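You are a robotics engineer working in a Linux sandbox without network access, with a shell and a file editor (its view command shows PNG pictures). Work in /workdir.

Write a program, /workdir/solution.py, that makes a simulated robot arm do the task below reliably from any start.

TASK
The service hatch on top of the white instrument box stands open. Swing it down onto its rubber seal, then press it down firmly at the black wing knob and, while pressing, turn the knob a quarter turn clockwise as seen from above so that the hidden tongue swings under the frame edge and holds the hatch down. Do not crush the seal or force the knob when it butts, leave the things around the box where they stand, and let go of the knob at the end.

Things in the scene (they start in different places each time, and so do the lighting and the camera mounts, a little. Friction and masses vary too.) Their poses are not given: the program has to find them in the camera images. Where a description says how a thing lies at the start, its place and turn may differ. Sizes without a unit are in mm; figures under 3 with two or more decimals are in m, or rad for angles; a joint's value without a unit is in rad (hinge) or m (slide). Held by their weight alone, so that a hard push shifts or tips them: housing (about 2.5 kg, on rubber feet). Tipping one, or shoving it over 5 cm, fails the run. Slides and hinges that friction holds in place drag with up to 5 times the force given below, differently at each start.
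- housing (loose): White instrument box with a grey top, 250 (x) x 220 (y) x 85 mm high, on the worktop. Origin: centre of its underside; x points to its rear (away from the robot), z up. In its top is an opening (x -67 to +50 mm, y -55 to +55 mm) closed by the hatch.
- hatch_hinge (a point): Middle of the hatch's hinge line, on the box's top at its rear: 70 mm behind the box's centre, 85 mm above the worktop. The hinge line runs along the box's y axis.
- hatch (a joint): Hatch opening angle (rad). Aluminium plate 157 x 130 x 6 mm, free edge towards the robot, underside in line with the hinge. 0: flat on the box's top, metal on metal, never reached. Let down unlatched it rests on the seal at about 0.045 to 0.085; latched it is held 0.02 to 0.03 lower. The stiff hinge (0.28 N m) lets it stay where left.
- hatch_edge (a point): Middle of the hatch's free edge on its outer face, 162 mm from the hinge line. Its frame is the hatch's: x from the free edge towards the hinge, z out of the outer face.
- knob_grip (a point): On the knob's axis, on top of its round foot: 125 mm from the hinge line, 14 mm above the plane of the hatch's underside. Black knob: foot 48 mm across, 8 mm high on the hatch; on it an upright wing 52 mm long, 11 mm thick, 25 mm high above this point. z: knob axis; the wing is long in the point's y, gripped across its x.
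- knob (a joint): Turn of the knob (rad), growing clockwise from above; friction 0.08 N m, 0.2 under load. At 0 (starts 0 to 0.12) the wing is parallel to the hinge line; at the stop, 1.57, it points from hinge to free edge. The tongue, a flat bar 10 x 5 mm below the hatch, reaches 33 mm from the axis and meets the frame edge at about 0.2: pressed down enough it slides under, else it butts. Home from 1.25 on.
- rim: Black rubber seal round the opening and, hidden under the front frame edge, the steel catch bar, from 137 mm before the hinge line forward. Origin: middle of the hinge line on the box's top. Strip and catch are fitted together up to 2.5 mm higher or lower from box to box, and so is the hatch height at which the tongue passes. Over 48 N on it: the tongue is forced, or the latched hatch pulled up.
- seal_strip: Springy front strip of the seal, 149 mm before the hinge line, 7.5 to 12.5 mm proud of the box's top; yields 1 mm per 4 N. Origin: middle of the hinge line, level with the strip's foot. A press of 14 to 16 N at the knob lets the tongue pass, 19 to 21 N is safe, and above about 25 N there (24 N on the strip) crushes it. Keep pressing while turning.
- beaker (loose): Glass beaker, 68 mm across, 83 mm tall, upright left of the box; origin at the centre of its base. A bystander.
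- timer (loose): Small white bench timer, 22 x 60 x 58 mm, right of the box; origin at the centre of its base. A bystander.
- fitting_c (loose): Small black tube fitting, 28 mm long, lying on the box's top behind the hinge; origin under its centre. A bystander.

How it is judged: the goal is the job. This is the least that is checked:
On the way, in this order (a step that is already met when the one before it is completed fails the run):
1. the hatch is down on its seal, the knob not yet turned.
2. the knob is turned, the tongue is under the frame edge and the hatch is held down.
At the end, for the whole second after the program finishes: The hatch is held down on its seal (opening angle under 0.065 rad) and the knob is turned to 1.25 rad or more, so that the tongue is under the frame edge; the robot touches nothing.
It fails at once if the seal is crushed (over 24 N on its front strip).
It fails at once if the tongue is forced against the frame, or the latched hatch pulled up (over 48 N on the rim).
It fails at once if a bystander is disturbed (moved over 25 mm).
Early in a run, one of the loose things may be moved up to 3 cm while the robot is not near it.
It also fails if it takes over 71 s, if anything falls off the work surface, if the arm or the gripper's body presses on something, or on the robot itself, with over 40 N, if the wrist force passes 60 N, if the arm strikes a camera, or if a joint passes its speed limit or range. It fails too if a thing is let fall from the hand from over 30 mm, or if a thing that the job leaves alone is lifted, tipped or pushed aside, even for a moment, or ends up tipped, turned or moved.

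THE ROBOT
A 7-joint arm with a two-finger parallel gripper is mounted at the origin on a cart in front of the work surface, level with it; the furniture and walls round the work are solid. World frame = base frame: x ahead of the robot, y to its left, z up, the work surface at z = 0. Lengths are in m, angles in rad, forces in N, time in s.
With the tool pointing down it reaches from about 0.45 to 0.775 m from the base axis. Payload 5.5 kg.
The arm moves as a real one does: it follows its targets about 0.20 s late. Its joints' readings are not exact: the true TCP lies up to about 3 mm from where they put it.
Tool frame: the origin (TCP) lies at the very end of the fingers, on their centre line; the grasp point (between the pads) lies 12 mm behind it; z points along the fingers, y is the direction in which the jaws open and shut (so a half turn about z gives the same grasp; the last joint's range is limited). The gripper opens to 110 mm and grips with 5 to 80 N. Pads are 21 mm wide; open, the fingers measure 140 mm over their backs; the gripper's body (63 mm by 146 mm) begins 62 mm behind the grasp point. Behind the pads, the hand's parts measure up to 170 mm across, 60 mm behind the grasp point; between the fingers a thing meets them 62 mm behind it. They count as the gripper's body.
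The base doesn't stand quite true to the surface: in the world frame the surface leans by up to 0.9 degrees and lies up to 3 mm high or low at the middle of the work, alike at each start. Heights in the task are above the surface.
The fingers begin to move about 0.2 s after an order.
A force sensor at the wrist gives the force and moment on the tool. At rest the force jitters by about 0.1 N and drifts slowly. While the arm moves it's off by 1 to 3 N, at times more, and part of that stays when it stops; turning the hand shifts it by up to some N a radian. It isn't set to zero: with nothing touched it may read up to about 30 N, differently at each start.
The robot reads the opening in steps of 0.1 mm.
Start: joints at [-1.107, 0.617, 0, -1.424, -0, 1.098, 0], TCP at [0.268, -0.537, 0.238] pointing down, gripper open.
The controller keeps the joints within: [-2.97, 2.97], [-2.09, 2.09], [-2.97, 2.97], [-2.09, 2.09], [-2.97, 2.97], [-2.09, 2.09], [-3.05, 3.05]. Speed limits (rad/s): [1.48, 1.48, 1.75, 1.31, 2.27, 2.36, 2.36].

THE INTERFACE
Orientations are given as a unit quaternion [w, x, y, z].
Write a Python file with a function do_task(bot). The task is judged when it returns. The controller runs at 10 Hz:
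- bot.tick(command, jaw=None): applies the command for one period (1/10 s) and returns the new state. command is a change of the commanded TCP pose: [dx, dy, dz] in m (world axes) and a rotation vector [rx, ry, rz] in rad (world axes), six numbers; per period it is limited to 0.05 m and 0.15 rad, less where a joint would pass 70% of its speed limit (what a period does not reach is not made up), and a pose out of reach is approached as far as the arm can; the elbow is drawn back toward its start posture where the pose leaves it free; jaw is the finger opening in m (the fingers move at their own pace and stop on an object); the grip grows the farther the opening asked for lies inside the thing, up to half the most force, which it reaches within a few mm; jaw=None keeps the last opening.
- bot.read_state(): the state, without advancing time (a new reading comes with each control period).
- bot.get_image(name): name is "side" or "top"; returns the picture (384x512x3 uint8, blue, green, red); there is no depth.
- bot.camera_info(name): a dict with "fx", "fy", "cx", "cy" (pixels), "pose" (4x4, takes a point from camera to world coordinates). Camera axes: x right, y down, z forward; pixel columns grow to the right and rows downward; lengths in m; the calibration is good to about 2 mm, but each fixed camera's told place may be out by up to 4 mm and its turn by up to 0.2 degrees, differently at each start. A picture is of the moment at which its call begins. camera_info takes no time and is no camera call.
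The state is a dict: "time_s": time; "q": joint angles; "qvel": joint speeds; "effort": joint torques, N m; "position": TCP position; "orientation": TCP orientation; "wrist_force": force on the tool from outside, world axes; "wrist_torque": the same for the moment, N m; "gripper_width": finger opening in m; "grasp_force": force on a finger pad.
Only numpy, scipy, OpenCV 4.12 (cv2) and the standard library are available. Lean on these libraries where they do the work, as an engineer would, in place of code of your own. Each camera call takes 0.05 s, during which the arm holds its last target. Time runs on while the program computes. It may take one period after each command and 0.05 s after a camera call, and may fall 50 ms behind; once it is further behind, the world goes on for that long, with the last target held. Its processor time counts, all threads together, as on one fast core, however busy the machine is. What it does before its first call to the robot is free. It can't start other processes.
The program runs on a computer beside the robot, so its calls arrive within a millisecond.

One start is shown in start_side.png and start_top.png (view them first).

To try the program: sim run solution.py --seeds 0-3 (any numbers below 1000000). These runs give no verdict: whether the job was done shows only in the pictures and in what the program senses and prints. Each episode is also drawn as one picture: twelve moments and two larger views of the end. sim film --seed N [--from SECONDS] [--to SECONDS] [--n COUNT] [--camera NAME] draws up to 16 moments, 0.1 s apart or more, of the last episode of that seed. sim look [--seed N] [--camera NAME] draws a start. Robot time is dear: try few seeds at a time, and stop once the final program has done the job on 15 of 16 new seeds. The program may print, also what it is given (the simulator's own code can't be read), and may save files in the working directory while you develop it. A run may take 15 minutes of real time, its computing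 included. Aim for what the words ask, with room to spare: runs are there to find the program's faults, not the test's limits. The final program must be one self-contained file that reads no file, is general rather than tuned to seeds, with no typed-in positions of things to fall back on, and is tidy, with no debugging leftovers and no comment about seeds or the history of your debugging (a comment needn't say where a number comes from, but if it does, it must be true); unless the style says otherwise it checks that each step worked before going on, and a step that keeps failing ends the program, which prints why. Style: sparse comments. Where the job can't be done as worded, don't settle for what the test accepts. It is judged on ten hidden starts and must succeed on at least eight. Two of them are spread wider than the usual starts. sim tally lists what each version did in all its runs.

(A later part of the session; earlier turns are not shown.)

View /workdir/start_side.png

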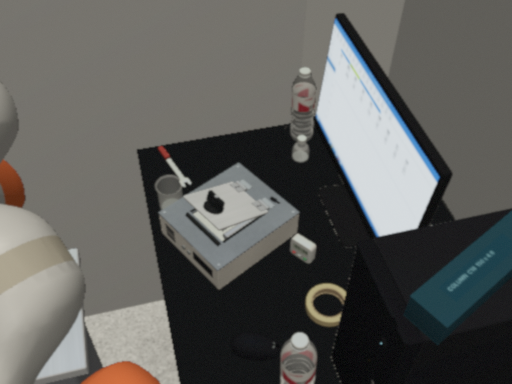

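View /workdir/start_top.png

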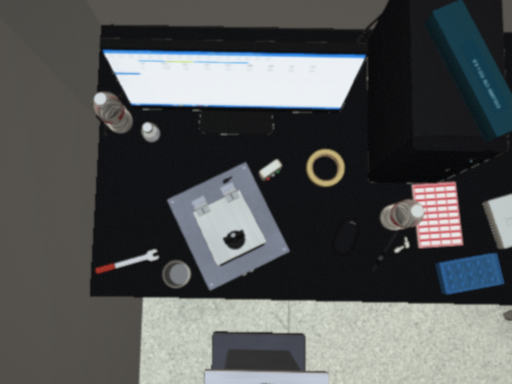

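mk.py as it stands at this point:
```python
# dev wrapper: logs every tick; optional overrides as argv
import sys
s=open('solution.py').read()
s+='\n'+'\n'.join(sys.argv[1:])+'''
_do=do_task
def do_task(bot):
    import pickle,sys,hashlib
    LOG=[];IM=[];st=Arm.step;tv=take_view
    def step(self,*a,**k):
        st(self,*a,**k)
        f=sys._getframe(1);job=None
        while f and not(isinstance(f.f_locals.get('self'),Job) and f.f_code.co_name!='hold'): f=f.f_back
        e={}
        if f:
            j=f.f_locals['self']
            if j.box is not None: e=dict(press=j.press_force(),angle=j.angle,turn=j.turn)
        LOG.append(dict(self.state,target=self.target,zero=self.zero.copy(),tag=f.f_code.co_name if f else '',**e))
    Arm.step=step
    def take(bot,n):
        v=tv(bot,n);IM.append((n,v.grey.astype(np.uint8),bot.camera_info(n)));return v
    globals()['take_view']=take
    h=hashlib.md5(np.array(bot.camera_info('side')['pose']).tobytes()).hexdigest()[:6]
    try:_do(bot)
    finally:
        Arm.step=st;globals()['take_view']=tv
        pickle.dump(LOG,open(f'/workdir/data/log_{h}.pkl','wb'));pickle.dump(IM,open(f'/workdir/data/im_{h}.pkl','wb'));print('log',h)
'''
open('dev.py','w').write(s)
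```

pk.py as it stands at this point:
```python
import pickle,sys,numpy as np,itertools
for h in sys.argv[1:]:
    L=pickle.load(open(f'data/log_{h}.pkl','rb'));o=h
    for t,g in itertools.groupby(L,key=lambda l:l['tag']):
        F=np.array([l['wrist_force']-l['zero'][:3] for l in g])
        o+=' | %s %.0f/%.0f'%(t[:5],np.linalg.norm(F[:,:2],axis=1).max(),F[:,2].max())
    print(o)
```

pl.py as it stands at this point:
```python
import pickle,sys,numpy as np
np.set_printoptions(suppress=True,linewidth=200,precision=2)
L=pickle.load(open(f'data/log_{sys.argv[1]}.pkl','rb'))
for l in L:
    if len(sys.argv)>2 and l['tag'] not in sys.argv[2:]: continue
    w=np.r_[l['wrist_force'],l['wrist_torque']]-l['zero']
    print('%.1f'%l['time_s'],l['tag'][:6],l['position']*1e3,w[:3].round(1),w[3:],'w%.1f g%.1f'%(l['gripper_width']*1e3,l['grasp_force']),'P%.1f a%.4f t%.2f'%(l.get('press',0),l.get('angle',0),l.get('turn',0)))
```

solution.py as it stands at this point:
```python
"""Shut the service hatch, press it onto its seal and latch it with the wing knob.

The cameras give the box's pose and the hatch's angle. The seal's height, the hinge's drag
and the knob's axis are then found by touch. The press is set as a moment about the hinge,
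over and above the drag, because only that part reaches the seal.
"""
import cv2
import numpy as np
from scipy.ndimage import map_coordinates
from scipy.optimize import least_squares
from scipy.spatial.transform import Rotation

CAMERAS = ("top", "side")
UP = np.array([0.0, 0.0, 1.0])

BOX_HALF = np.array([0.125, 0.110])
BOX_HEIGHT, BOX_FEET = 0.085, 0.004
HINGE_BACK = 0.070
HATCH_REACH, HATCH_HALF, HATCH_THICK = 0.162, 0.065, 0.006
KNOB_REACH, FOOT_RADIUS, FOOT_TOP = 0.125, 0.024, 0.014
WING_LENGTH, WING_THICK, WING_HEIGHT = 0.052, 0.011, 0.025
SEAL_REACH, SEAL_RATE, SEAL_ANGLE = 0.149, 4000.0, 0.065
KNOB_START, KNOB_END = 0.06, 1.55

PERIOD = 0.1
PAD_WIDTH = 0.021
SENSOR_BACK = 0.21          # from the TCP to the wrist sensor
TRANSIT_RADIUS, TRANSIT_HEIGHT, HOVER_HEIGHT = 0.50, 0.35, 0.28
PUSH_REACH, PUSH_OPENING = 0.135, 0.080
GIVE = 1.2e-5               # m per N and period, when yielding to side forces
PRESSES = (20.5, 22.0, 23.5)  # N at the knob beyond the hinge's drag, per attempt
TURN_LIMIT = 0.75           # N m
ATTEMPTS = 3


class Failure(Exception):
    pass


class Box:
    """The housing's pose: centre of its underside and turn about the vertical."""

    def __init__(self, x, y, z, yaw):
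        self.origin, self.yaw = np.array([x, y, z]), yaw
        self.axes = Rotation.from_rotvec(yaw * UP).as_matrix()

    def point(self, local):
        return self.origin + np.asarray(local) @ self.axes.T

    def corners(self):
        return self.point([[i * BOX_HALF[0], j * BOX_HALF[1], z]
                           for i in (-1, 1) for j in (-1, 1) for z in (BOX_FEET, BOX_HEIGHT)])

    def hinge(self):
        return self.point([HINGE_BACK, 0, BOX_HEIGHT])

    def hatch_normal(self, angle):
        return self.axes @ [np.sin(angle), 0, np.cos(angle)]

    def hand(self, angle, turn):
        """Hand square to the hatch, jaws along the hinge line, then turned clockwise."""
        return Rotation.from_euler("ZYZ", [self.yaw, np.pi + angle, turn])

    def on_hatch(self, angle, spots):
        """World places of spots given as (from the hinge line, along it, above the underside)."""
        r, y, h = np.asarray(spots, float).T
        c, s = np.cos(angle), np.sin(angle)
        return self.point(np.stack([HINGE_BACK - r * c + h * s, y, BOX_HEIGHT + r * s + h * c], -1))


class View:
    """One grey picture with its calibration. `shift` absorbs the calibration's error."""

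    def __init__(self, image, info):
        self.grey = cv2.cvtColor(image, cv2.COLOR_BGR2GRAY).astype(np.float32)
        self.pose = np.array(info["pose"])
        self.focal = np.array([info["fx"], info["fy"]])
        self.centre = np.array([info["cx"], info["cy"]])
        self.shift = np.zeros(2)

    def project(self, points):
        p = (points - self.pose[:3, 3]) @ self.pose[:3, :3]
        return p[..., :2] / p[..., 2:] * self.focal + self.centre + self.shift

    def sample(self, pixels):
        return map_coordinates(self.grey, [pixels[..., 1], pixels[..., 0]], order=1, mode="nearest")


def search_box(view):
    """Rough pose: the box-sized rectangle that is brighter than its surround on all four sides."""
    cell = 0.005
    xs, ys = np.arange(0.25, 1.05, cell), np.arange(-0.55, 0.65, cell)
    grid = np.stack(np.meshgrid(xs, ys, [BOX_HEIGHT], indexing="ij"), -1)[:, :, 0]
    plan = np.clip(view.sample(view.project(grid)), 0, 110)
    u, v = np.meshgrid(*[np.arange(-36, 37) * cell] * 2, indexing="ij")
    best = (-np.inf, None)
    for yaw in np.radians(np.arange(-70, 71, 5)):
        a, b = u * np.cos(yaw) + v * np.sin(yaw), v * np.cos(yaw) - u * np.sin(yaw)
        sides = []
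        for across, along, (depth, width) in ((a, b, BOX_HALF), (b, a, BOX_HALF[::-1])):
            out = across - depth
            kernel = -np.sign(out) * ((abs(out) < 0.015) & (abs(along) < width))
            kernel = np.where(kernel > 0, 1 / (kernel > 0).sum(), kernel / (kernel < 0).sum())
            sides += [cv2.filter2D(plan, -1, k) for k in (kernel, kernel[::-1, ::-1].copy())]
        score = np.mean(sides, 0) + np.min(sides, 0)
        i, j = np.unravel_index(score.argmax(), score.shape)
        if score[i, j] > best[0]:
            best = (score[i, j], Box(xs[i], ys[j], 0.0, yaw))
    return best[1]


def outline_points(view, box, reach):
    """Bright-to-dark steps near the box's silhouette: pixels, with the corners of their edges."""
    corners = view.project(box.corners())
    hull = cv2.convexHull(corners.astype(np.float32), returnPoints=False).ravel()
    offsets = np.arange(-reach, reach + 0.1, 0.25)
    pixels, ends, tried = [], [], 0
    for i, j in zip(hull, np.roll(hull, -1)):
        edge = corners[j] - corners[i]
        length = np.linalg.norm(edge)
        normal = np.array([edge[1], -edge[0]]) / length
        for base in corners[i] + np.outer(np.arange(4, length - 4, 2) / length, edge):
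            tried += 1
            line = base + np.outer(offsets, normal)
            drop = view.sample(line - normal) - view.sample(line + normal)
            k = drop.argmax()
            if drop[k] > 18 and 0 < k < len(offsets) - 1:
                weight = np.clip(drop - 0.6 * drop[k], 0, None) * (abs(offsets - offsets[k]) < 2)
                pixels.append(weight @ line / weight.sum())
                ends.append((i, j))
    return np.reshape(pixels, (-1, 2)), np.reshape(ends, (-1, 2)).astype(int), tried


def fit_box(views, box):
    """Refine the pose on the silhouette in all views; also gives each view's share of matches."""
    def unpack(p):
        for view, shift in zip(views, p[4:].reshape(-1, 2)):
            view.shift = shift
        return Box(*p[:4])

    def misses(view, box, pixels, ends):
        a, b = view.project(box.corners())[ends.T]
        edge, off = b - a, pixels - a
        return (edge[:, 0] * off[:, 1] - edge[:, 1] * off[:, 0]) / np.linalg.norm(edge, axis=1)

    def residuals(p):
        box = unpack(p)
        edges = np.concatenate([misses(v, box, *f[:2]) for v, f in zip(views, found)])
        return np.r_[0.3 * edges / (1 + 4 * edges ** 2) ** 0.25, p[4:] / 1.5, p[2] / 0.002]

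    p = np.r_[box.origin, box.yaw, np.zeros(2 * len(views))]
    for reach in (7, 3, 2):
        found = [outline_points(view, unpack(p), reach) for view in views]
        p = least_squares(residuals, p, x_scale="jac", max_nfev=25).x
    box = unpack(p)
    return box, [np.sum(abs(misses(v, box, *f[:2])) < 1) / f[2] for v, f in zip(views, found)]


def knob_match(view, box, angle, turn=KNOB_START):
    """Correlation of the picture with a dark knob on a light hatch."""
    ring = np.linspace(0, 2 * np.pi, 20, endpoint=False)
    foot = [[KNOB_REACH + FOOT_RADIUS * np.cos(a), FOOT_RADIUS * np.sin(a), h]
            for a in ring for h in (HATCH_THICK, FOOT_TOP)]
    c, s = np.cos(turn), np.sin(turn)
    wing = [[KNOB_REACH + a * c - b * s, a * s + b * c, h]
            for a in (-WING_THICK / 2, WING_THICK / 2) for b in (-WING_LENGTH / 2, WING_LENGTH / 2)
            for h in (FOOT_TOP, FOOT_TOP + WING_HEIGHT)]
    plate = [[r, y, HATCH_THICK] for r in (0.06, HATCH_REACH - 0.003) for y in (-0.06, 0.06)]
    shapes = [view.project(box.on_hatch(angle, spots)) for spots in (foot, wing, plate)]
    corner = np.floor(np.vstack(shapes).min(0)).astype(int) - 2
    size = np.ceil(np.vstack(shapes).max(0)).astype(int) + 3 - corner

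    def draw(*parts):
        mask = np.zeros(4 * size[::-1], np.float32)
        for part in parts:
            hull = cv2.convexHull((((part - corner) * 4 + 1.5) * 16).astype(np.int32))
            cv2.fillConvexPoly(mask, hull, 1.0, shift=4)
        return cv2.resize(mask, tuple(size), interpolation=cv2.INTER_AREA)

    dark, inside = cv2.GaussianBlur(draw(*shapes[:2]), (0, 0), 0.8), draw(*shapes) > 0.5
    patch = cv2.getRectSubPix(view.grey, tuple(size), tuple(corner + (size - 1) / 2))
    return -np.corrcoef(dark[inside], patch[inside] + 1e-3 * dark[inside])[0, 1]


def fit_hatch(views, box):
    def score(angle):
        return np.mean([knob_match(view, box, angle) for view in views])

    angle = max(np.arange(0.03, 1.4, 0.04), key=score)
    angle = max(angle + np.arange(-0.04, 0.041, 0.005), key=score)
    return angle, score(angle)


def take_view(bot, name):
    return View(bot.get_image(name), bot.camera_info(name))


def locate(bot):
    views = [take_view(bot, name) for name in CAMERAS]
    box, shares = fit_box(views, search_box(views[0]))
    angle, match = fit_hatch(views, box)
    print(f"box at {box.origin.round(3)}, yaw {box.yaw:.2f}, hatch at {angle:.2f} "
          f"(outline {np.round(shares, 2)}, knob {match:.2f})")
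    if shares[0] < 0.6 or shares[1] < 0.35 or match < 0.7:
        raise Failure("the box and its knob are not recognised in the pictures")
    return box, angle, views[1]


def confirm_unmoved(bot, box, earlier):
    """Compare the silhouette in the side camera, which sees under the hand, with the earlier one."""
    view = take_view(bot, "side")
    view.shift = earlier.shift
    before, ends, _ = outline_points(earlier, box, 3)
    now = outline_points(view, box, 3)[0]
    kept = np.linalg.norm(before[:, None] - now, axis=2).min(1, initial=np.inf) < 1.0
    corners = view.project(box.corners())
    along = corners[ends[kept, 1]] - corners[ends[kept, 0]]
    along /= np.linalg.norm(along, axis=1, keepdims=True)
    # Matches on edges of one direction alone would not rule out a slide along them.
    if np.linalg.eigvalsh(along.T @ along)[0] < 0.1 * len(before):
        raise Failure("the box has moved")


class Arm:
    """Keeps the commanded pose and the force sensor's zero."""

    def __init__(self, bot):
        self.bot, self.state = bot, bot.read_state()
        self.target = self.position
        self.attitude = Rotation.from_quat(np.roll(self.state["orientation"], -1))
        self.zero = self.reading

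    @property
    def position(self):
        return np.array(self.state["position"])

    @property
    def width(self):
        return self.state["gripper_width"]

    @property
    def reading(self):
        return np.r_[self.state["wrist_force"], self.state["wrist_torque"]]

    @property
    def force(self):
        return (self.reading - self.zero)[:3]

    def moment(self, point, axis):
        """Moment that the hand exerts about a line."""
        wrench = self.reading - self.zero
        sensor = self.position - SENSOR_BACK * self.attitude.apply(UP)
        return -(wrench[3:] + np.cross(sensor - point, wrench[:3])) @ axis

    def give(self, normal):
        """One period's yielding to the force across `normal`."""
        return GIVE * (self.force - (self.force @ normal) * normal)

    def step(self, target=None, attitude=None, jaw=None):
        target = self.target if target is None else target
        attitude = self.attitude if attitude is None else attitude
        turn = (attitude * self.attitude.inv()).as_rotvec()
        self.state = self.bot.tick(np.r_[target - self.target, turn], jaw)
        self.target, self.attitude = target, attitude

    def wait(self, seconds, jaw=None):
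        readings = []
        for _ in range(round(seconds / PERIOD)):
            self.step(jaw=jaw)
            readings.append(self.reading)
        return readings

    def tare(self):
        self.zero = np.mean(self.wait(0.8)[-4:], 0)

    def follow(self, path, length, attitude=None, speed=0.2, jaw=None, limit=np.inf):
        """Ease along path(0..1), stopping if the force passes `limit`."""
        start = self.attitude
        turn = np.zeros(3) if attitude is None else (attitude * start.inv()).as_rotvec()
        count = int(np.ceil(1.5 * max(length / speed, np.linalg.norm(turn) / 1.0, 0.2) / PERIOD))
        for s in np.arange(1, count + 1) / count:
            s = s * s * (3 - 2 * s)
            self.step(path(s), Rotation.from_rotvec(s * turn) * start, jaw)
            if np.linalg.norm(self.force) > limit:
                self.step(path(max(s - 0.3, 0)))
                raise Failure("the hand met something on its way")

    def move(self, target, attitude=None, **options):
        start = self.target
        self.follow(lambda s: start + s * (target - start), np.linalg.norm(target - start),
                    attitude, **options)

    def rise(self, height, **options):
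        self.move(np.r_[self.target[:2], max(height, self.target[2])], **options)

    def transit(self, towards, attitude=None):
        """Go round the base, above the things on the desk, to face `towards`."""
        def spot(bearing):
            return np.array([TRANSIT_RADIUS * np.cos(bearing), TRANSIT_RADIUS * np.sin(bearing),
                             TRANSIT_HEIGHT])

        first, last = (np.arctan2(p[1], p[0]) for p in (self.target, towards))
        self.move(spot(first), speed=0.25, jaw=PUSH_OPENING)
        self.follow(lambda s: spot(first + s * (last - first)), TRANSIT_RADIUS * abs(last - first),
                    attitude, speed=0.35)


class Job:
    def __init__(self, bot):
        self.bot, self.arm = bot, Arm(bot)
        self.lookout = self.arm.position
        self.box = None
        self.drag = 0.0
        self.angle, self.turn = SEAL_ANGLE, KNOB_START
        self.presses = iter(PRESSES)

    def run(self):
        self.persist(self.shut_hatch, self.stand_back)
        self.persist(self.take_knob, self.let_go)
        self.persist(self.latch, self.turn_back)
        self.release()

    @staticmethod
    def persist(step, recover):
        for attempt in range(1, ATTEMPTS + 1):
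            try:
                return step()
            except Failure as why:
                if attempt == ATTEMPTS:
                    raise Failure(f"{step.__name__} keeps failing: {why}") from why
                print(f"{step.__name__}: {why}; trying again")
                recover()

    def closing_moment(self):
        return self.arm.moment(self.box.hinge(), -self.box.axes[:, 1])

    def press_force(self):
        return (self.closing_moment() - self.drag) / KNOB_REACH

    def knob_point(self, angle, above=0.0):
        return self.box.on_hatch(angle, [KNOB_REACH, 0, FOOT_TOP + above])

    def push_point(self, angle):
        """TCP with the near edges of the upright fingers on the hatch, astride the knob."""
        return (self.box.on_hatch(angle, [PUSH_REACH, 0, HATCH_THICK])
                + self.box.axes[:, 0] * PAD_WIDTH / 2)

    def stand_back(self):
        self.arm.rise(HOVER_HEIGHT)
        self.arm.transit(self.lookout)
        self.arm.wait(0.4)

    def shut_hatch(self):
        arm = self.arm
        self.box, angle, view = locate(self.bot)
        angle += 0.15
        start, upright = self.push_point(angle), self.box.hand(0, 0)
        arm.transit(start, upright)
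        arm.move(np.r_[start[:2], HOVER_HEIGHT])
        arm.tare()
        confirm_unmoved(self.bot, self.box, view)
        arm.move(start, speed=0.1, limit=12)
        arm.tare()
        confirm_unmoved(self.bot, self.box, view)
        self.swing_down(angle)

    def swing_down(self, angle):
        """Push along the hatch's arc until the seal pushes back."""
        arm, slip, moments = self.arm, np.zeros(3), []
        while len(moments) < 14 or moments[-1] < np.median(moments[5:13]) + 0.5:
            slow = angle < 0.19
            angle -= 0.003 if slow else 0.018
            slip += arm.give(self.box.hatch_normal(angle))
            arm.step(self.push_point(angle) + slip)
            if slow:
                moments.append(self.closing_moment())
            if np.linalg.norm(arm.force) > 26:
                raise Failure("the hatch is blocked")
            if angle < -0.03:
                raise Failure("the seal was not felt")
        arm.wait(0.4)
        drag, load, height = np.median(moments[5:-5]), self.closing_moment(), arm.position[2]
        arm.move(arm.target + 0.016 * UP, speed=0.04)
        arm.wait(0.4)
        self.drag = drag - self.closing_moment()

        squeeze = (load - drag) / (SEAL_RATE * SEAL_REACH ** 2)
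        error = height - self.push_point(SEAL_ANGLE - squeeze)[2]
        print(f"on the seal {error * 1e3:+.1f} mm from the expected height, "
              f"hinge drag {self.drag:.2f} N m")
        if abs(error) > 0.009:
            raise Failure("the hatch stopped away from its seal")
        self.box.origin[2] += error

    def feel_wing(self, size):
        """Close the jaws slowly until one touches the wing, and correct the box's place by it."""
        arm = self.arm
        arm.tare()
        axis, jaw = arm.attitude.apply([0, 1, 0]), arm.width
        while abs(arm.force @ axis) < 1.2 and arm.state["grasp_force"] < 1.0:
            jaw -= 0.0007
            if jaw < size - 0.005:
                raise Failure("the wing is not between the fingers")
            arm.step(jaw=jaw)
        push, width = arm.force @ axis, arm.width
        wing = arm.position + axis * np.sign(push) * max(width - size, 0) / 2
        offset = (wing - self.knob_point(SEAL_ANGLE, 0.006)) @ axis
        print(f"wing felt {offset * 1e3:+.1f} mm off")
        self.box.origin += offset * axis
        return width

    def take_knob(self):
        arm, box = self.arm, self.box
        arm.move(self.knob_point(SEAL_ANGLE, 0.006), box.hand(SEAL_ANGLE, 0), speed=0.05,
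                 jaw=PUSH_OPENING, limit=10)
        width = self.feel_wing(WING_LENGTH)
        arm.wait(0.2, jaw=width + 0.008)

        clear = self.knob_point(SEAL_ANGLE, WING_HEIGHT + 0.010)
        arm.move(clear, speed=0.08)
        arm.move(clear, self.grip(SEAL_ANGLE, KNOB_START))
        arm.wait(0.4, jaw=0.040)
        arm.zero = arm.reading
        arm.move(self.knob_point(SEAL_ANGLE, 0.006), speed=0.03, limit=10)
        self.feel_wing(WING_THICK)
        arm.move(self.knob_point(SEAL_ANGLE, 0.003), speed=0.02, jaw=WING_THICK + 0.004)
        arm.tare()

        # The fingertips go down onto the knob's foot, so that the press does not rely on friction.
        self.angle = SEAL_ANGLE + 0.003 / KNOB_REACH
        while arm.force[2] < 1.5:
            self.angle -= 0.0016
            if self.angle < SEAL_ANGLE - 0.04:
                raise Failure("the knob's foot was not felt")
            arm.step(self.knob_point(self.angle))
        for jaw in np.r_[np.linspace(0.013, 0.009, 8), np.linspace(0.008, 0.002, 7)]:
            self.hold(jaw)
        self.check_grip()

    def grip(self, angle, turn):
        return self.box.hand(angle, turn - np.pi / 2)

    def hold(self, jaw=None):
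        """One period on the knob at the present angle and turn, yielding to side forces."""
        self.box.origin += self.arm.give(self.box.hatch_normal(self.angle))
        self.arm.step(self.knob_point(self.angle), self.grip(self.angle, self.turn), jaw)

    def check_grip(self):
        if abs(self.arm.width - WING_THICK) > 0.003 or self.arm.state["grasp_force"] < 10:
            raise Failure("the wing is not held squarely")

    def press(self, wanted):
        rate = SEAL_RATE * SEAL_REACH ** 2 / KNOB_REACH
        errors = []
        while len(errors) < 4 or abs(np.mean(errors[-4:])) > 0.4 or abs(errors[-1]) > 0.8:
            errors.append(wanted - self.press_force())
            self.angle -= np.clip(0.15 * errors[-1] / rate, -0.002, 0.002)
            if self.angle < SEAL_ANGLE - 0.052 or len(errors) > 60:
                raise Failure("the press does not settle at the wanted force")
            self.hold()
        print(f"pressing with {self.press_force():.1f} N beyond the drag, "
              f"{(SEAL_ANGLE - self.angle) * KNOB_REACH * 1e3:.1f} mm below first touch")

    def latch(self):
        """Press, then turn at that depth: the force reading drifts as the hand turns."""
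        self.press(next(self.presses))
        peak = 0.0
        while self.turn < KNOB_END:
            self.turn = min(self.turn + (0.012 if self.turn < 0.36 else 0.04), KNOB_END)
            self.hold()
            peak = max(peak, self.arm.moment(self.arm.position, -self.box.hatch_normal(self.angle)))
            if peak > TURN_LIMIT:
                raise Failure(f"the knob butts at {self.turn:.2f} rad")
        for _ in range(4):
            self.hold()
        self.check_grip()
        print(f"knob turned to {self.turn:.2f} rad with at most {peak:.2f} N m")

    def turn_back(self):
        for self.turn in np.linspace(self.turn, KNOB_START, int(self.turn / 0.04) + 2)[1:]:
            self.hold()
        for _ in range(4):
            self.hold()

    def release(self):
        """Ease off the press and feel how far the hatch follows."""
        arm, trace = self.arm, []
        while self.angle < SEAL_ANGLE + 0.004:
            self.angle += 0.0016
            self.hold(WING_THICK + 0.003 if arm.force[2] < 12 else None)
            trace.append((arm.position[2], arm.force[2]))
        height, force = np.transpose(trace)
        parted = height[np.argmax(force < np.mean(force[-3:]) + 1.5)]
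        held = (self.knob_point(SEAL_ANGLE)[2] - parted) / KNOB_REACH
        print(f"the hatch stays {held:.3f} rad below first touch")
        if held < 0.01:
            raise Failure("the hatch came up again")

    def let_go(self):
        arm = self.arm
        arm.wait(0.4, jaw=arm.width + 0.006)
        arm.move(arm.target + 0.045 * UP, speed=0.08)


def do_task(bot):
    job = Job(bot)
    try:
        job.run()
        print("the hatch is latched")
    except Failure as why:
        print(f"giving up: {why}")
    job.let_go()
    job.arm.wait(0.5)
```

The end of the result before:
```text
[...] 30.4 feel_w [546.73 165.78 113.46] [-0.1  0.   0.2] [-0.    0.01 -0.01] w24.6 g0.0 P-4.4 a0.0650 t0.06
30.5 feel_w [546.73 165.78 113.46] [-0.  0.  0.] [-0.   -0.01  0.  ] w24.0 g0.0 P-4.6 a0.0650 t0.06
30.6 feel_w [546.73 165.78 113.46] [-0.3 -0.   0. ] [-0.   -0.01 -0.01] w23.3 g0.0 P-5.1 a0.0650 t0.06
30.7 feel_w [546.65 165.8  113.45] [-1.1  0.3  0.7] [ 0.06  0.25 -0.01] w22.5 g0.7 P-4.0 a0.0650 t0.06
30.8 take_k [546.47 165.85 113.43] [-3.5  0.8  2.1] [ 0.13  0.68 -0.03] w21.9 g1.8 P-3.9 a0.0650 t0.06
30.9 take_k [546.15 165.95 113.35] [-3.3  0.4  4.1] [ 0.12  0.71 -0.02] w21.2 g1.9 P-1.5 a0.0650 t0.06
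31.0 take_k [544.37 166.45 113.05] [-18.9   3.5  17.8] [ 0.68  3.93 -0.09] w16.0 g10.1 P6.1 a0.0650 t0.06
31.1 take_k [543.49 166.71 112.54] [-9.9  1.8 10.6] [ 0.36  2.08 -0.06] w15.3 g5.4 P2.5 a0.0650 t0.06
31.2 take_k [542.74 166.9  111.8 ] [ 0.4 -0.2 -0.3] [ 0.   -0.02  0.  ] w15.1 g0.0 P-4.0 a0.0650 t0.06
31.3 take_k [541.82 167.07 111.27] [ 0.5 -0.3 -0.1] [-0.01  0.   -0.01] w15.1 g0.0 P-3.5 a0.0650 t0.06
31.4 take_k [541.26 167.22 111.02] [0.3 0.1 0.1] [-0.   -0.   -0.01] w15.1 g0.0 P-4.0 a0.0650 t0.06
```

```bash
cd /workdir; python3 - <<'E'
s=open('solution.py').read()
s=s.replace('''        self.box.origin += offset * axis
        return width
''','''        self.box.origin += offset * axis
        arm.step(jaw=width + 0.006)
''')
a=s.index("    def take_knob"); b=s.index("        # The fingertips go down")
s=s[:a]+'''    def turn_above_knob(self, attitude, opening):
        clear = self.knob_point(SEAL_ANGLE, WING_HEIGHT + 0.010)
        self.arm.move(clear, speed=0.08)
        self.arm.move(clear, attitude)
        self.arm.zero = self.arm.wait(0.4, jaw=opening)[-1]

    def leave_knob(self):
        self.arm.wait(0.4, jaw=self.arm.width + 0.006)
        self.turn_above_knob(self.box.hand(SEAL_ANGLE, 0), PUSH_OPENING)

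    def take_knob(self):
        """Find the knob's axis along the wing, then across it, and grip."""
        arm = self.arm
        arm.move(self.knob_point(SEAL_ANGLE, 0.006), self.box.hand(SEAL_ANGLE, 0),
                 speed=0.03, limit=10)
        self.feel_wing(WING_LENGTH)
        self.turn_above_knob(self.grip(SEAL_ANGLE, KNOB_START), 0.042)
        arm.move(self.knob_point(SEAL_ANGLE, 0.006), speed=0.03, limit=10)
        self.feel_wing(WING_THICK)
        arm.move(self.knob_point(SEAL_ANGLE, 0.002), speed=0.03)
        arm.wait(0.3)
        arm.step(jaw=WING_THICK + 0.003)
        arm.tare()

'''+s[b:]
s=s.replace("self.angle = SEAL_ANGLE + 0.003 / KNOB_REACH","self.angle = SEAL_ANGLE + 0.002 / KNOB_REACH")
s=s.replace("self.persist(self.take_knob, self.let_go)","self.persist(self.take_knob, self.leave_knob)")
s=s.replace("self.step(path(max(s - 0.3, 0)))","self.step(self.position)")
open('solution.py','w').write(s)
E
python3 mk.py "PRESSES=(6,20.5,22)" "_c=confirm_unmoved;_n=[0]
def confirm_unmoved(*a):
    _n[0]+=1
    if _n[0]==1: raise Failure('forced')
    _c(*a)"; sim run dev.py --seeds 3; python3 pk.py ab5fdc; python3 pl.py ab5fdc latch turn_back press | sed -n 12,60p
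```

```text
seed 3: ran (53.76 s, 0.86 s of it while the program computed)
  peaks (forces smoothed over 0.04 s; joint_speed as a share of its limit): {'wrist_N': 16.99, 'joint_speed': 0.36}
  printed:
    box at [0.503 0.003 0.001], yaw 0.29, hatch at 0.43 (outline [0.98 0.92], knob 0.96)
    shut_hatch: forced; trying again
    box at [0.503 0.003 0.001], yaw 0.29, hatch at 0.43 (outline [0.98 0.92], knob 0.96)
    on the seal +2.7 mm from the expected height, hinge drag 0.28 N m
    wing felt +4.4 mm off
    wing felt +2.3 mm off
    pressing with 6.4 N beyond the drag, 1.9 mm below first touch
    knob turned to 1.55 rad with at most 0.73 N m
    the hatch stays 0.017 rad below first touch
    the hatch is latched
    log ab5fdc
seed 3 drawn, picture: /workdir/pics/film_17_3.png
1 run
ab5fdc | shut_ 3/2 | stand 3/2 | shut_ 3/2 | swing 2/9 | take_ 1/0 | feel_ 5/2 | turn_ 7/1 | take_ 1/0 | feel_ 7/5 | take_ 10/9 | press 1/6 | latch 3/6 | relea 0/0 | let_g 1/1 |  1/0
44.2 latch [447.65  -9.5  109.02] [0.2 0.4 5.8] [-0.12  0.3   0.18] w10.9 g41.7 P6.0 a0.0499 t0.13
44.3 latch [447.65  -9.5  109.02] [0.3 0.2 5.7] [-0.13  0.3   0.18] w10.9 g41.8 P6.2 a0.0499 t0.14
44.4 latch [447.66  -9.5  109.02] [0.7 0.3 5.9] [-0.14  0.27  0.19] w10.9 g41.8 P7.0 a0.0499 t0.16
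44.5 latch [447.66  -9.5  109.02] [ 0.2 -0.   6. ] [-0.14  0.27  0.18] w10.9 g41.8 P5.9 a0.0499 t0.17
44.6 latch [447.66  -9.5  109.02] [0.2 0.1 5.5] [-0.14  0.26  0.18] w10.9 g41.8 P5.5 a0.0499 t0.18
44.7 latch [447.67  -9.5  109.02] [ 0.7 -0.3  5.6] [-0.15  0.24  0.18] w10.9 g41.8 P6.1 a0.0499 t0.19
44.8 latch [447.67  -9.5  109.02] [ 0.6 -0.1  5.7] [-0.15  0.23  0.18] w10.9 g41.8 P6.0 a0.0499 t0.20
44.9 latch [447.68  -9.5  109.03] [0.6 0.2 5.5] [-0.14  0.23  0.19] w10.9 g41.8 P6.0 a0.0499 t0.22
45.0 latch [447.69  -9.5  109.02] [ 0.1 -0.1  5.5] [-0.14  0.2   0.23] w10.9 g41.9 P4.7 a0.0499 t0.23
45.1 latch [447.7   -9.5  109.02] [0.5 0.  5.2] [-0.12  0.15  0.3 ] w10.9 g41.9 P4.9 a0.0499 t0.24
45.2 latch [447.72  -9.49 109.02] [1.1 0.1 4.9] [-0.12  0.09  0.4 ] w10.9 g41.9 P5.1 a0.0499 t0.25
45.3 latch [447.74  -9.49 109.02] [ 1.2 -0.2  5. ] [-0.13  0.02  0.52] w10.9 g41.8 P4.7 a0.0499 t0.26
45.4 latch [447.76  -9.49 109.03] [1.3 0.1 4.8] [-0.13 -0.05  0.64] w10.9 g41.7 P4.3 a0.0499 t0.28
45.5 latch [447.79  -9.48 109.02] [ 1.3 -0.2  4.9] [-0.1  -0.11  0.74] w10.9 g41.4 P3.7 a0.0499 t0.29
45.6 latch [447.66  -9.54 108.81] [  3.   -1.6 -11.7] [ 0.09 -0.66  0.29] w10.9 g40.0 P-13.7 a0.0499 t0.30
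45.7 latch [447.51  -9.51 108.68] [  1.9  -0.5 -14.3] [ 0.33 -0.54  0.12] w10.9 g40.0 P-17.2 a0.0499 t0.31
45.8 latch [447.41  -9.48 108.61] [  1.1   0.  -16. ] [ 0.53 -0.41  0.19] w10.9 g40.0 P-19.2 a0.0499 t0.32
45.9 latch [447.35  -9.45 108.57] [  0.2   0.5 -16.4] [ 0.63 -0.29  0.3 ] w10.9 g40.0 P-20.2 a0.0499 t0.34
46.0 latch [447.37  -9.42 108.56] [  0.2   1.2 -16.6] [ 0.72 -0.29  0.23] w10.9 g40.0 P-20.3 a0.0499 t0.35
46.1 latch [447.4   -9.42 108.56] [  0.9   1.  -16.9] [ 0.73 -0.43  0.25] w10.9 g40.0 P-20.5 a0.0499 t0.36
46.2 latch [447.42  -9.4  108.56] [  0.8   1.5 -17.6] [ 0.79 -0.46  0.17] w10.9 g40.0 P-21.4 a0.0499 t0.40
46.3 latch [447.48  -9.38 108.57] [  1.    1.6 -16.8] [ 0.79 -0.56  0.24] w10.9 g40.0 P-21.1 a0.0499 t0.44
46.4 latch [447.51  -9.36 108.57] [  1.    1.9 -16.4] [ 0.78 -0.56  0.24] w10.9 g40.0 P-20.5 a0.0499 t0.48
46.5 latch [447.54  -9.35 108.57] [  1.4   1.  -16. ] [ 0.77 -0.6   0.25] w10.9 g40.0 P-20.2 a0.0499 t0.52
46.6 latch [447.58  -9.33 108.58] [  1.    1.4 -17.1] [ 0.73 -0.63  0.25] w10.9 g40.0 P-21.9 a0.0499 t0.56
46.7 latch [447.62  -9.32 108.58] [  1.    1.  -15.8] [ 0.69 -0.67  0.26] w10.9 g40.0 P-21.1 a0.0499 t0.60
46.8 latch [447.65  -9.31 108.59] [  1.1   1.  -15.3] [ 0.65 -0.7   0.26] w10.9 g40.0 P-20.7 a0.0499 t0.64
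46.9 latch [447.69  -9.31 108.59] [  1.3   0.7 -15.2] [ 0.6  -0.73  0.26] w10.9 g40.0 P-20.4 a0.0499 t0.68
47.0 latch [447.72  -9.3  108.6 ] [  1.2   0.4 -15.4] [ 0.55 -0.75  0.25] w10.9 g40.0 P-21.0 a0.0499 t0.72
47.1 latch [447.75  -9.3  108.6 ] [  1.5   0.2 -15.2] [ 0.51 -0.77  0.26] w10.9 g40.0 P-20.5 a0.0499 t0.76
47.2 latch [447.79  -9.3  108.61] [  1.5   0.1 -15. ] [ 0.47 -0.79  0.26] w10.9 g40.0 P-20.4 a0.0499 t0.80
47.3 latch [447.82  -9.29 108.62] [  1.3  -0.3 -14. ] [ 0.43 -0.8   0.26] w10.9 g40.0 P-20.0 a0.0499 t0.84
47.4 latch [447.85  -9.3  108.62] [  0.7   0.7 -14.3] [ 0.4  -0.81  0.25] w10.9 g40.0 P-20.7 a0.0499 t0.88
47.5 latch [447.88  -9.3  108.63] [  0.6   0.5 -13.7] [ 0.36 -0.82  0.25] w10.9 g40.0 P-20.5 a0.0499 t0.92
47.6 latch [447.91  -9.3  108.63] [  0.8  -0.8 -14.5] [ 0.33 -0.84  0.26] w10.9 g40.0 P-21.8 a0.0499 t0.96
47.7 latch [447.94  -9.31 108.63] [  0.5  -0.7 -13.8] [ 0.27 -0.86  0.26] w10.9 g40.0 P-21.4 a0.0499 t1.00
47.8 latch [447.91  -9.31 108.62] [  0.8  -0.5 -13.6] [ 0.16 -0.76  0.26] w10.9 g40.0 P-19.7 a0.0499 t1.04
47.9 latch [447.93  -9.32 108.62] [  0.1  -0.2 -13.2] [ 0.13 -0.76  0.26] w10.9 g40.0 P-20.3 a0.0499 t1.08
48.0 latch [447.96  -9.32 108.63] [  0.5  -0.4 -13.2] [ 0.1  -0.77  0.26] w10.9 g40.0 P-19.7 a0.0499 t1.12
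48.1 latch [447.98  -9.33 108.63] [ -0.3  -0.4 -13.8] [ 0.07 -0.79  0.27] w10.9 g40.0 P-21.7 a0.0499 t1.16
48.2 latch [448.    -9.34 108.64] [ -0.4  -0.7 -12.9] [ 0.05 -0.8   0.26] w10.9 g40.0 P-21.4 a0.0499 t1.20
48.3 latch [448.01  -9.35 108.64] [ -0.1  -0.3 -12.6] [ 0.03 -0.82  0.26] w10.9 g40.0 P-20.3 a0.0499 t1.24
48.4 latch [448.01  -9.36 108.64] [ -0.4   0.2 -13.3] [-0.03 -0.73  0.26] w10.9 g40.0 P-20.5 a0.0499 t1.28
48.5 latch [447.98  -9.36 108.63] [ -0.3   0.2 -13.3] [-0.09 -0.72  0.25] w10.9 g40.0 P-20.2 a0.0499 t1.32
48.6 latch [447.99  -9.37 108.63] [ -0.4  -0.1 -13.3] [-0.13 -0.74  0.26] w10.9 g40.0 P-20.6 a0.0499 t1.36
48.7 latch [448.    -9.37 108.63] [ -0.4  -0.9 -12.8] [-0.17 -0.75  0.26] w10.9 g40.0 P-20.5 a0.0499 t1.40
48.8 latch [448.01  -9.36 108.63] [ -0.4  -0.5 -12.9] [-0.18 -0.74  0.26] w10.9 g40.0 P-20.2 a0.0499 t1.44
48.9 latch [447.96  -9.36 108.62] [ -0.5  -0.2 -13.6] [-0.22 -0.65  0.26] w10.9 g40.0 P-20.1 a0.0499 t1.48
49.0 latch [447.97  -9.37 108.62] [ -0.4  -1.1 -13.2] [-0.25 -0.65  0.26] w10.9 g40.0 P-19.9 a0.0499 t1.52
```

```bash
cd /workdir; python3 - <<'E'
s=open('solution.py').read()
a=s.index("        peak = 0.0\n"); b=s.index("    def turn_back")
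s=s[:a]+'''        torques = []
        while self.turn < KNOB_END:
            at_edge = self.turn < 0.36
            self.turn = min(self.turn + (0.01 if at_edge else 0.04), KNOB_END)
            self.hold()
            torques.append(self.arm.moment(self.arm.position, -self.box.hatch_normal(self.angle)))
            free = np.median(torques[6:12]) if len(torques) >= 12 else FREE_TORQUE_MAX
            if torques[-1] > free + (BUTT_TORQUE if at_edge else JAM_TORQUE):
                raise Failure(f"the knob butts at {self.turn:.2f} rad")
        for _ in range(4):
            self.hold()
        self.check_grip()
        print(f"knob turned to {self.turn:.2f} rad with at most {max(torques):.2f} N m")

'''+s[b:]
s=s.replace("TURN_LIMIT = 0.75           # N m\n","FREE_TORQUE_MAX = 0.65\nBUTT_TORQUE, JAM_TORQUE = 0.15, 0.45  # N m beyond free turning: at the frame edge, and past it\n")
s=s.replace("jaw -= 0.0007","jaw -= 0.0005")
open('solution.py','w').write(s)
E
python3 mk.py "PRESSES=(6,20.5,22)"; sim run dev.py --seeds 3; python3 pk.py ab5fdc; python3 pl.py ab5fdc latch turn_back press | sed -n 20,50p
```

```text
seed 3: ran (55.38 s, 0.28 s of it while the program computed)
  peaks (forces smoothed over 0.04 s; joint_speed as a share of its limit): {'wrist_N': 20.11, 'joint_speed': 0.36}
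  printed:
    box at [0.503 0.003 0.001], yaw 0.29, hatch at 0.43 (outline [0.98 0.92], knob 0.96)
    on the seal +2.7 mm from the expected height, hinge drag 0.34 N m
    wing felt +4.4 mm off
    wing felt +2.3 mm off
    pressing with 6.6 N beyond the drag, 1.9 mm below first touch
    latch: the knob butts at 0.24 rad; trying again
    pressing with 20.0 N beyond the drag, 5.1 mm below first touch
    knob turned to 1.55 rad with at most 0.19 N m
    the hatch stays 0.033 rad below first touch
    the hatch is latched
    log ab5fdc
seed 3 drawn, picture: /workdir/pics/film_18_3.png
1 run
ab5fdc | shut_ 3/2 | swing 3/10 | take_ 1/0 | feel_ 4/1 | turn_ 6/1 | take_ 1/0 | feel_ 4/4 | take_ 6/8 | press 1/6 | latch 1/6 | turn_ 1/6 | press 1/19 | latch 2/20 | relea 3/19 | let_g 1/0 |  1/0
39.0 latch [447.68  -9.46 109.04] [-0.   0.1  5.9] [-0.11  0.28  0.19] w10.9 g41.7 P5.1 a0.0499 t0.20
39.1 latch [447.69  -9.46 109.05] [0.7 0.3 6.1] [-0.11  0.27  0.19] w10.9 g41.8 P6.5 a0.0499 t0.21
39.2 latch [447.69  -9.46 109.04] [ 0.8 -0.1  6. ] [-0.11  0.24  0.2 ] w10.9 g41.8 P6.1 a0.0499 t0.22
39.3 latch [447.7   -9.46 109.05] [0.7 0.5 5.4] [-0.1   0.21  0.26] w10.9 g41.9 P5.6 a0.0499 t0.23
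39.4 latch [447.71  -9.46 109.04] [0.4 0.6 5.7] [-0.09  0.16  0.33] w10.9 g41.9 P4.9 a0.0499 t0.24
39.5 turn_b [447.73  -9.46 109.05] [0.6 0.1 5. ] [-0.13  0.14  0.39] w10.9 g41.9 P4.3 a0.0499 t0.21
39.6 turn_b [447.73  -9.47 109.05] [ 0.4 -0.1  5.5] [-0.15  0.18  0.  ] w10.9 g40.9 P4.7 a0.0499 t0.19
39.7 turn_b [447.7   -9.47 109.04] [0.1 0.3 6. ] [-0.13  0.26 -0.13] w10.9 g40.6 P5.4 a0.0499 t0.16
39.8 turn_b [447.69  -9.48 109.04] [-0.  -0.2  5.8] [-0.13  0.3  -0.19] w10.9 g40.6 P5.1 a0.0499 t0.14
39.9 turn_b [447.68  -9.47 109.04] [-0.4 -0.3  5.2] [-0.12  0.33 -0.2 ] w10.9 g40.6 P3.9 a0.0499 t0.11
40.0 turn_b [447.67  -9.47 109.04] [ 0.4 -0.2  6. ] [-0.13  0.34 -0.19] w10.9 g40.6 P6.3 a0.0499 t0.09
40.1 turn_b [447.66  -9.48 109.03] [0.1 0.3 5.3] [-0.1   0.36 -0.19] w10.9 g40.6 P5.4 a0.0499 t0.06
40.2 turn_b [447.66  -9.48 109.04] [-0.4 -0.4  5.7] [-0.09  0.38 -0.19] w10.9 g40.5 P4.7 a0.0499 t0.06
40.3 turn_b [447.65  -9.48 109.04] [-0.   0.7  6.1] [-0.09  0.39 -0.18] w10.9 g40.5 P6.3 a0.0499 t0.06
40.4 turn_b [447.64  -9.48 109.04] [-0.   0.1  5.5] [-0.09  0.39 -0.19] w10.9 g40.5 P5.5 a0.0499 t0.06
40.5 turn_b [447.64  -9.49 109.04] [0.2 0.2 5.5] [-0.12  0.38 -0.19] w10.9 g40.5 P6.0 a0.0499 t0.06
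40.6 press [447.68  -9.47 109.03] [ 0.  -0.4  6. ] [-0.17  0.36 -0.18] w10.9 g40.5 P5.8 a0.0479 t0.06
40.7 press [447.66  -9.48 108.94] [0.1 0.1 6.6] [-0.1   0.36 -0.19] w10.9 g40.5 P6.6 a0.0459 t0.06
40.8 press [447.63  -9.52 108.76] [-0.4 -0.5  7.6] [-0.21  0.4  -0.19] w10.9 g40.6 P6.9 a0.0439 t0.06
40.9 press [447.6   -9.53 108.56] [-0.1 -0.2  8.7] [-0.22  0.44 -0.19] w10.9 g40.6 P8.9 a0.0419 t0.06
41.0 press [447.57  -9.54 108.33] [ 0.1 -0.1  9.6] [-0.21  0.49 -0.18] w10.9 g40.6 P10.4 a0.0399 t0.06
41.1 press [447.54  -9.52 108.11] [-0.7  0.4 10.6] [-0.1   0.54 -0.19] w10.9 g40.7 P10.5 a0.0379 t0.06
41.2 press [447.5   -9.52 107.88] [-0.4  0.5 11.5] [-0.02  0.58 -0.19] w10.9 g40.7 P12.1 a0.0359 t0.06
41.3 press [447.47  -9.53 107.65] [-0.6  0.6 12.7] [-0.03  0.63 -0.18] w10.9 g40.7 P13.3 a0.0341 t0.06
41.4 press [447.44  -9.54 107.43] [-0.3  0.7 13.5] [-0.03  0.67 -0.19] w10.9 g40.8 P14.9 a0.0326 t0.06
41.5 press [447.41  -9.55 107.24] [-0.8  0.4 14.2] [-0.05  0.7  -0.17] w10.9 g40.8 P15.0 a0.0314 t0.06
41.6 press [447.38  -9.57 107.07] [-0.5  0.8 15.3] [-0.08  0.73 -0.17] w10.9 g40.8 P17.0 a0.0303 t0.06
41.7 press [447.35  -9.61 106.92] [-0.9 -0.1 15.6] [-0.24  0.74 -0.17] w10.9 g40.9 P16.7 a0.0296 t0.06
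41.8 press [447.34  -9.61 106.81] [-1.  -0.4 16.2] [-0.27  0.75 -0.17] w10.9 g40.9 P17.0 a0.0287 t0.06
41.9 press [447.32  -9.61 106.71] [-1.  -0.6 16.8] [-0.29  0.76 -0.17] w10.9 g40.9 P17.7 a0.0280 t0.06
42.0 press [447.3   -9.62 106.61] [-0.9 -0.3 17.4] [-0.26  0.77 -0.17] w10.9 g40.9 P18.5 a0.0274 t0.06
```

```bash
cd /workdir; python3 mk.py; sim run dev.py --seeds 4-9 | tee r1.log; python3 pk.py $(awk '/ log /{print $2}' r1.log)
cat > tm.py <<'E'
import pickle,glob,solution as S,numpy as np,cv2
for f in sorted(glob.glob('data/im_*.pkl')):
    I=pickle.load(open(f,'rb'))[-4:]
    V=[S.View(cv2.cvtColor(g,cv2.COLOR_GRAY2BGR),i) for n,g,i in I]
    box,_=S.fit_box(V[:2],S.search_box(V[0]))
    def m(view,d):
        view.shift=V[1].shift
        before,ends,_=S.outline_points(V[1],box,3)
        g=view.grey; view.grey=cv2.warpAffine(g,np.float32([[1,0,d[0]],[0,1,d[1]]]),(512,384))
        now=S.outline_points(view,box,3)[0]; view.grey=g
        kept=np.linalg.norm(before[:,None]-now,axis=2).min(1,initial=np.inf)<1
        c=view.project(box.corners());a=c[ends[kept,1]]-c[ends[kept,0]];a/=np.linalg.norm(a,axis=1,keepdims=True)
        return np.linalg.eigvalsh(a.T@a)[0]/len(before)
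    print(f,[round(m(v,(0,0)),2) for v in V[2:]],[round(max(m(V[2],(r*np.cos(t),r*np.sin(t))) for t in np.arange(0,6.28,.2)),2) for r in (1,2,3,6,12)])
E
python3 tm.py
```

```text
seed 4: ran (56.42 s, 0.32 s of it while the program computed)
  peaks (forces smoothed over 0.04 s; joint_speed as a share of its limit): {'wrist_N': 26.58, 'joint_speed': 0.37}
  printed:
    box at [ 0.633  0.105 -0.   ], yaw 0.08, hatch at 0.67 (outline [0.96 0.87], knob 0.96)
    on the seal +0.6 mm from the expected height, hinge drag 0.84 N m
    wing felt -0.7 mm off
    wing felt +2.4 mm off
    pressing with 19.8 N beyond the drag, 5.2 mm below first touch
    knob turned to 1.55 rad with at most 0.19 N m
    the hatch stays 0.028 rad below first touch
    the hatch is latched
    log d5dfdf
seed 5: ran (53.73 s, 0.33 s of it while the program computed)
  peaks (forces smoothed over 0.04 s; joint_speed as a share of its limit): {'wrist_N': 20.17, 'joint_speed': 0.37}
  printed:
    box at [0.579 0.068 0.001], yaw -0.11, hatch at 0.47 (outline [0.98 0.81], knob 0.96)
    on the seal +1.9 mm from the expected height, hinge drag 0.29 N m
    wing felt -1.2 mm off
    wing felt +2.5 mm off
    pressing with 20.5 N beyond the drag, 4.9 mm below first touch
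    knob turned to 1.55 rad with at most 0.49 N m
    the hatch stays 0.029 rad below first touch
    the hatch is latched
    log 8a83f0
seed 6: ran (70.68 s, 0.28 s of it while the program computed)
  peaks (forces smoothed over 0.04 s; joint_speed as a share of its limit): {'wrist_N': 28.03, 'joint_speed': 0.36}
  printed:
    box at [0.512 0.063 0.001], yaw -0.03, hatch at 0.34 (outline [0.97 0.9 ], knob 0.96)
    on the seal +1.9 mm from the expected height, hinge drag 0.84 N m
    wing felt -1.5 mm off
    wing felt +4.9 mm off
    pressing with 20.2 N beyond the drag, 5.0 mm below first touch
    latch: the knob butts at 1.36 rad; trying again
    pressing with 21.8 N beyond the drag, 5.5 mm below first touch
    latch: the knob butts at 1.36 rad; trying again
    pressing with 23.1 N beyond the drag, 6.0 mm below first touch
    giving up: latch keeps failing: the knob butts at 1.32 rad
    log 2fcde0
seed 7: ran (56.63 s, 0.33 s of it while the program computed)
  peaks (forces smoothed over 0.04 s; joint_speed as a share of its limit): {'wrist_N': 27.88, 'joint_speed': 0.37}
  printed:
    box at [0.57  0.089 0.001], yaw -0.42, hatch at 0.68 (outline [0.98 0.88], knob 0.97)
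    on the seal +0.8 mm from the expected height, hinge drag 0.86 N m
    wing felt -1.2 mm off
    wing felt +0.7 mm off
    pressing with 20.3 N beyond the drag, 5.3 mm below first touch
    knob turned to 1.55 rad with at most 0.39 N m
    the hatch stays 0.028 rad below first touch
    the hatch is latched
    log 5b6d32
seed 8: ran (54.54 s, 0.24 s of it while the program computed)
  peaks (forces smoothed over 0.04 s; joint_speed as a share of its limit): {'wrist_N': 26.89, 'joint_speed': 0.37}
  printed:
    box at [0.545 0.127 0.001], yaw -0.25, hatch at 0.42 (outline [0.98 0.89], knob 0.96)
    on the seal +0.6 mm from the expected height, hinge drag 0.89 N m
    wing felt +1.4 mm off
    wing felt +3.6 mm off
    pressing with 20.2 N beyond the drag, 5.3 mm below first touch
    knob turned to 1.55 rad with at most 0.21 N m
    the hatch stays 0.033 rad below first touch
    the hatch is latched
    log 32942b
seed 9: ran (53.96 s, 0.26 s of it while the program computed)
  peaks (forces smoothed over 0.04 s; joint_speed as a share of its limit): {'wrist_N': 25.0, 'joint_speed': 0.37}
  printed:
    box at [0.588 0.098 0.   ], yaw 0.47, hatch at 0.44 (outline [0.92 0.9 ], knob 0.96)
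    on the seal +0.9 mm from the expected height, hinge drag 0.85 N m
    wing felt -0.9 mm off
    wing felt +4.3 mm off
    pressing with 20.1 N beyond the drag, 5.4 mm below first touch
    knob turned to 1.55 rad with at most 0.21 N m
    the hatch stays 0.033 rad below first touch
    the hatch is latched
    log da25aa
seed 4 drawn, picture: /workdir/pics/film_24_4.png
seed 5 drawn, picture: /workdir/pics/film_24_5.png
seed 6 drawn, picture: /workdir/pics/film_24_6.png
seed 7 drawn, picture: /workdir/pics/film_24_7.png
seed 8 drawn, picture: /workdir/pics/film_24_8.png
seed 9 drawn, picture: /workdir/pics/film_24_9.png
6 run
d5dfdf | shut_ 3/2 | swing 5/15 | take_ 1/0 | feel_ 2/0 | turn_ 3/1 | take_ 1/1 | feel_ 4/2 | take_ 6/5 | press 2/27 | latch 2/28 | relea 5/25 | let_g 1/1 |  1/0
8a83f0 | shut_ 4/3 | swing 2/9 | take_ 0/0 | feel_ 4/1 | turn_ 5/1 | take_ 1/0 | feel_ 4/3 | take_ 6/8 | press 1/20 | latch 2/21 | relea 5/19 | let_g 1/1 |  1/0
2fcde0 | shut_ 3/3 | swing 2/13 | take_ 1/-0 | feel_ 5/1 | turn_ 7/1 | take_ 1/0 | feel_ 3/2 | take_ 5/12 | press 2/23 | latch 3/24 | turn_ 2/25 | press 1/23 | latch 2/26 | turn_ 2/26 | press 1/25 | latch 2/27 | let_g 12/27 |  1/0
5b6d32 | shut_ 3/2 | swing 5/13 | take_ 1/-0 | feel_ 4/1 | turn_ 5/1 | take_ 1/1 | feel_ 4/2 | take_ 5/5 | press 2/26 | latch 2/28 | relea 5/27 | let_g 2/0 |  1/-0
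32942b | shut_ 3/2 | swing 3/14 | take_ 1/-0 | feel_ 3/0 | turn_ 4/1 | take_ 1/1 | feel_ 3/2 | take_ 5/5 | press 2/25 | latch 3/27 | relea 4/25 | let_g 1/0 |  1/0
da25aa | shut_ 2/3 | swing 2/14 | take_ 1/0 | feel_ 4/1 | turn_ 5/2 | take_ 1/0 | feel_ 5/3 | take_ 6/7 | press 2/25 | latch 2/26 | relea 5/24 | let_g 1/0 |  1/1
data/im_2fcde0.pkl [np.float64(0.46), np.float64(0.44)] [np.float64(0.45), np.float64(0.02), np.float64(0.01), np.float64(0.02), np.float64(0.02)]
data/im_32942b.pkl [np.float64(0.47), np.float64(0.47)] [np.float64(0.46), np.float64(0.01), np.float64(0.0), np.float64(0.02), np.float64(0.05)]
data/im_5b6d32.pkl [np.float64(0.48), np.float64(0.47)] [np.float64(0.48), np.float64(0.02), np.float64(0.01), np.float64(0.02), np.float64(0.03)]
data/im_8a83f0.pkl [np.float64(0.48), np.float64(0.43)] [np.float64(0.47), np.float64(0.01), np.float64(0.01), np.float64(0.02), np.float64(0.02)]
data/im_922055.pkl [np.float64(0.42), np.float64(0.35)] [np.float64(0.42), np.float64(0.05), np.float64(0.01), np.float64(0.04), np.float64(0.03)]
data/im_ab5fdc.pkl [np.float64(0.45), np.float64(0.38)] [np.float64(0.44), np.float64(0.03), np.float64(0.01), np.float64(0.12), np.float64(0.03)]
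data/im_c7b6c8.pkl [np.float64(0.49), np.float64(0.46)] [np.float64(0.48), np.float64(0.01), np.float64(0.01), np.float64(0.01), np.float64(0.01)]
data/im_d5dfdf.pkl [np.float64(0.45), np.float64(0.4)] [np.float64(0.44), np.float64(0.04), np.float64(0.01), np.float64(0.15), np.float64(0.02)]
data/im_da25aa.pkl [np.float64(0.43), np.float64(0.37)] [np.float64(0.42), np.float64(0.04), np.float64(0.01), np.float64(0.05), np.float64(0.04)]
data/im_e63e80.pkl [np.float64(0.48), np.float64(0.46)] [np.float64(0.48), np.float64(0.02), np.float64(0.01), np.float64(0.02), np.float64(0.02)]
```

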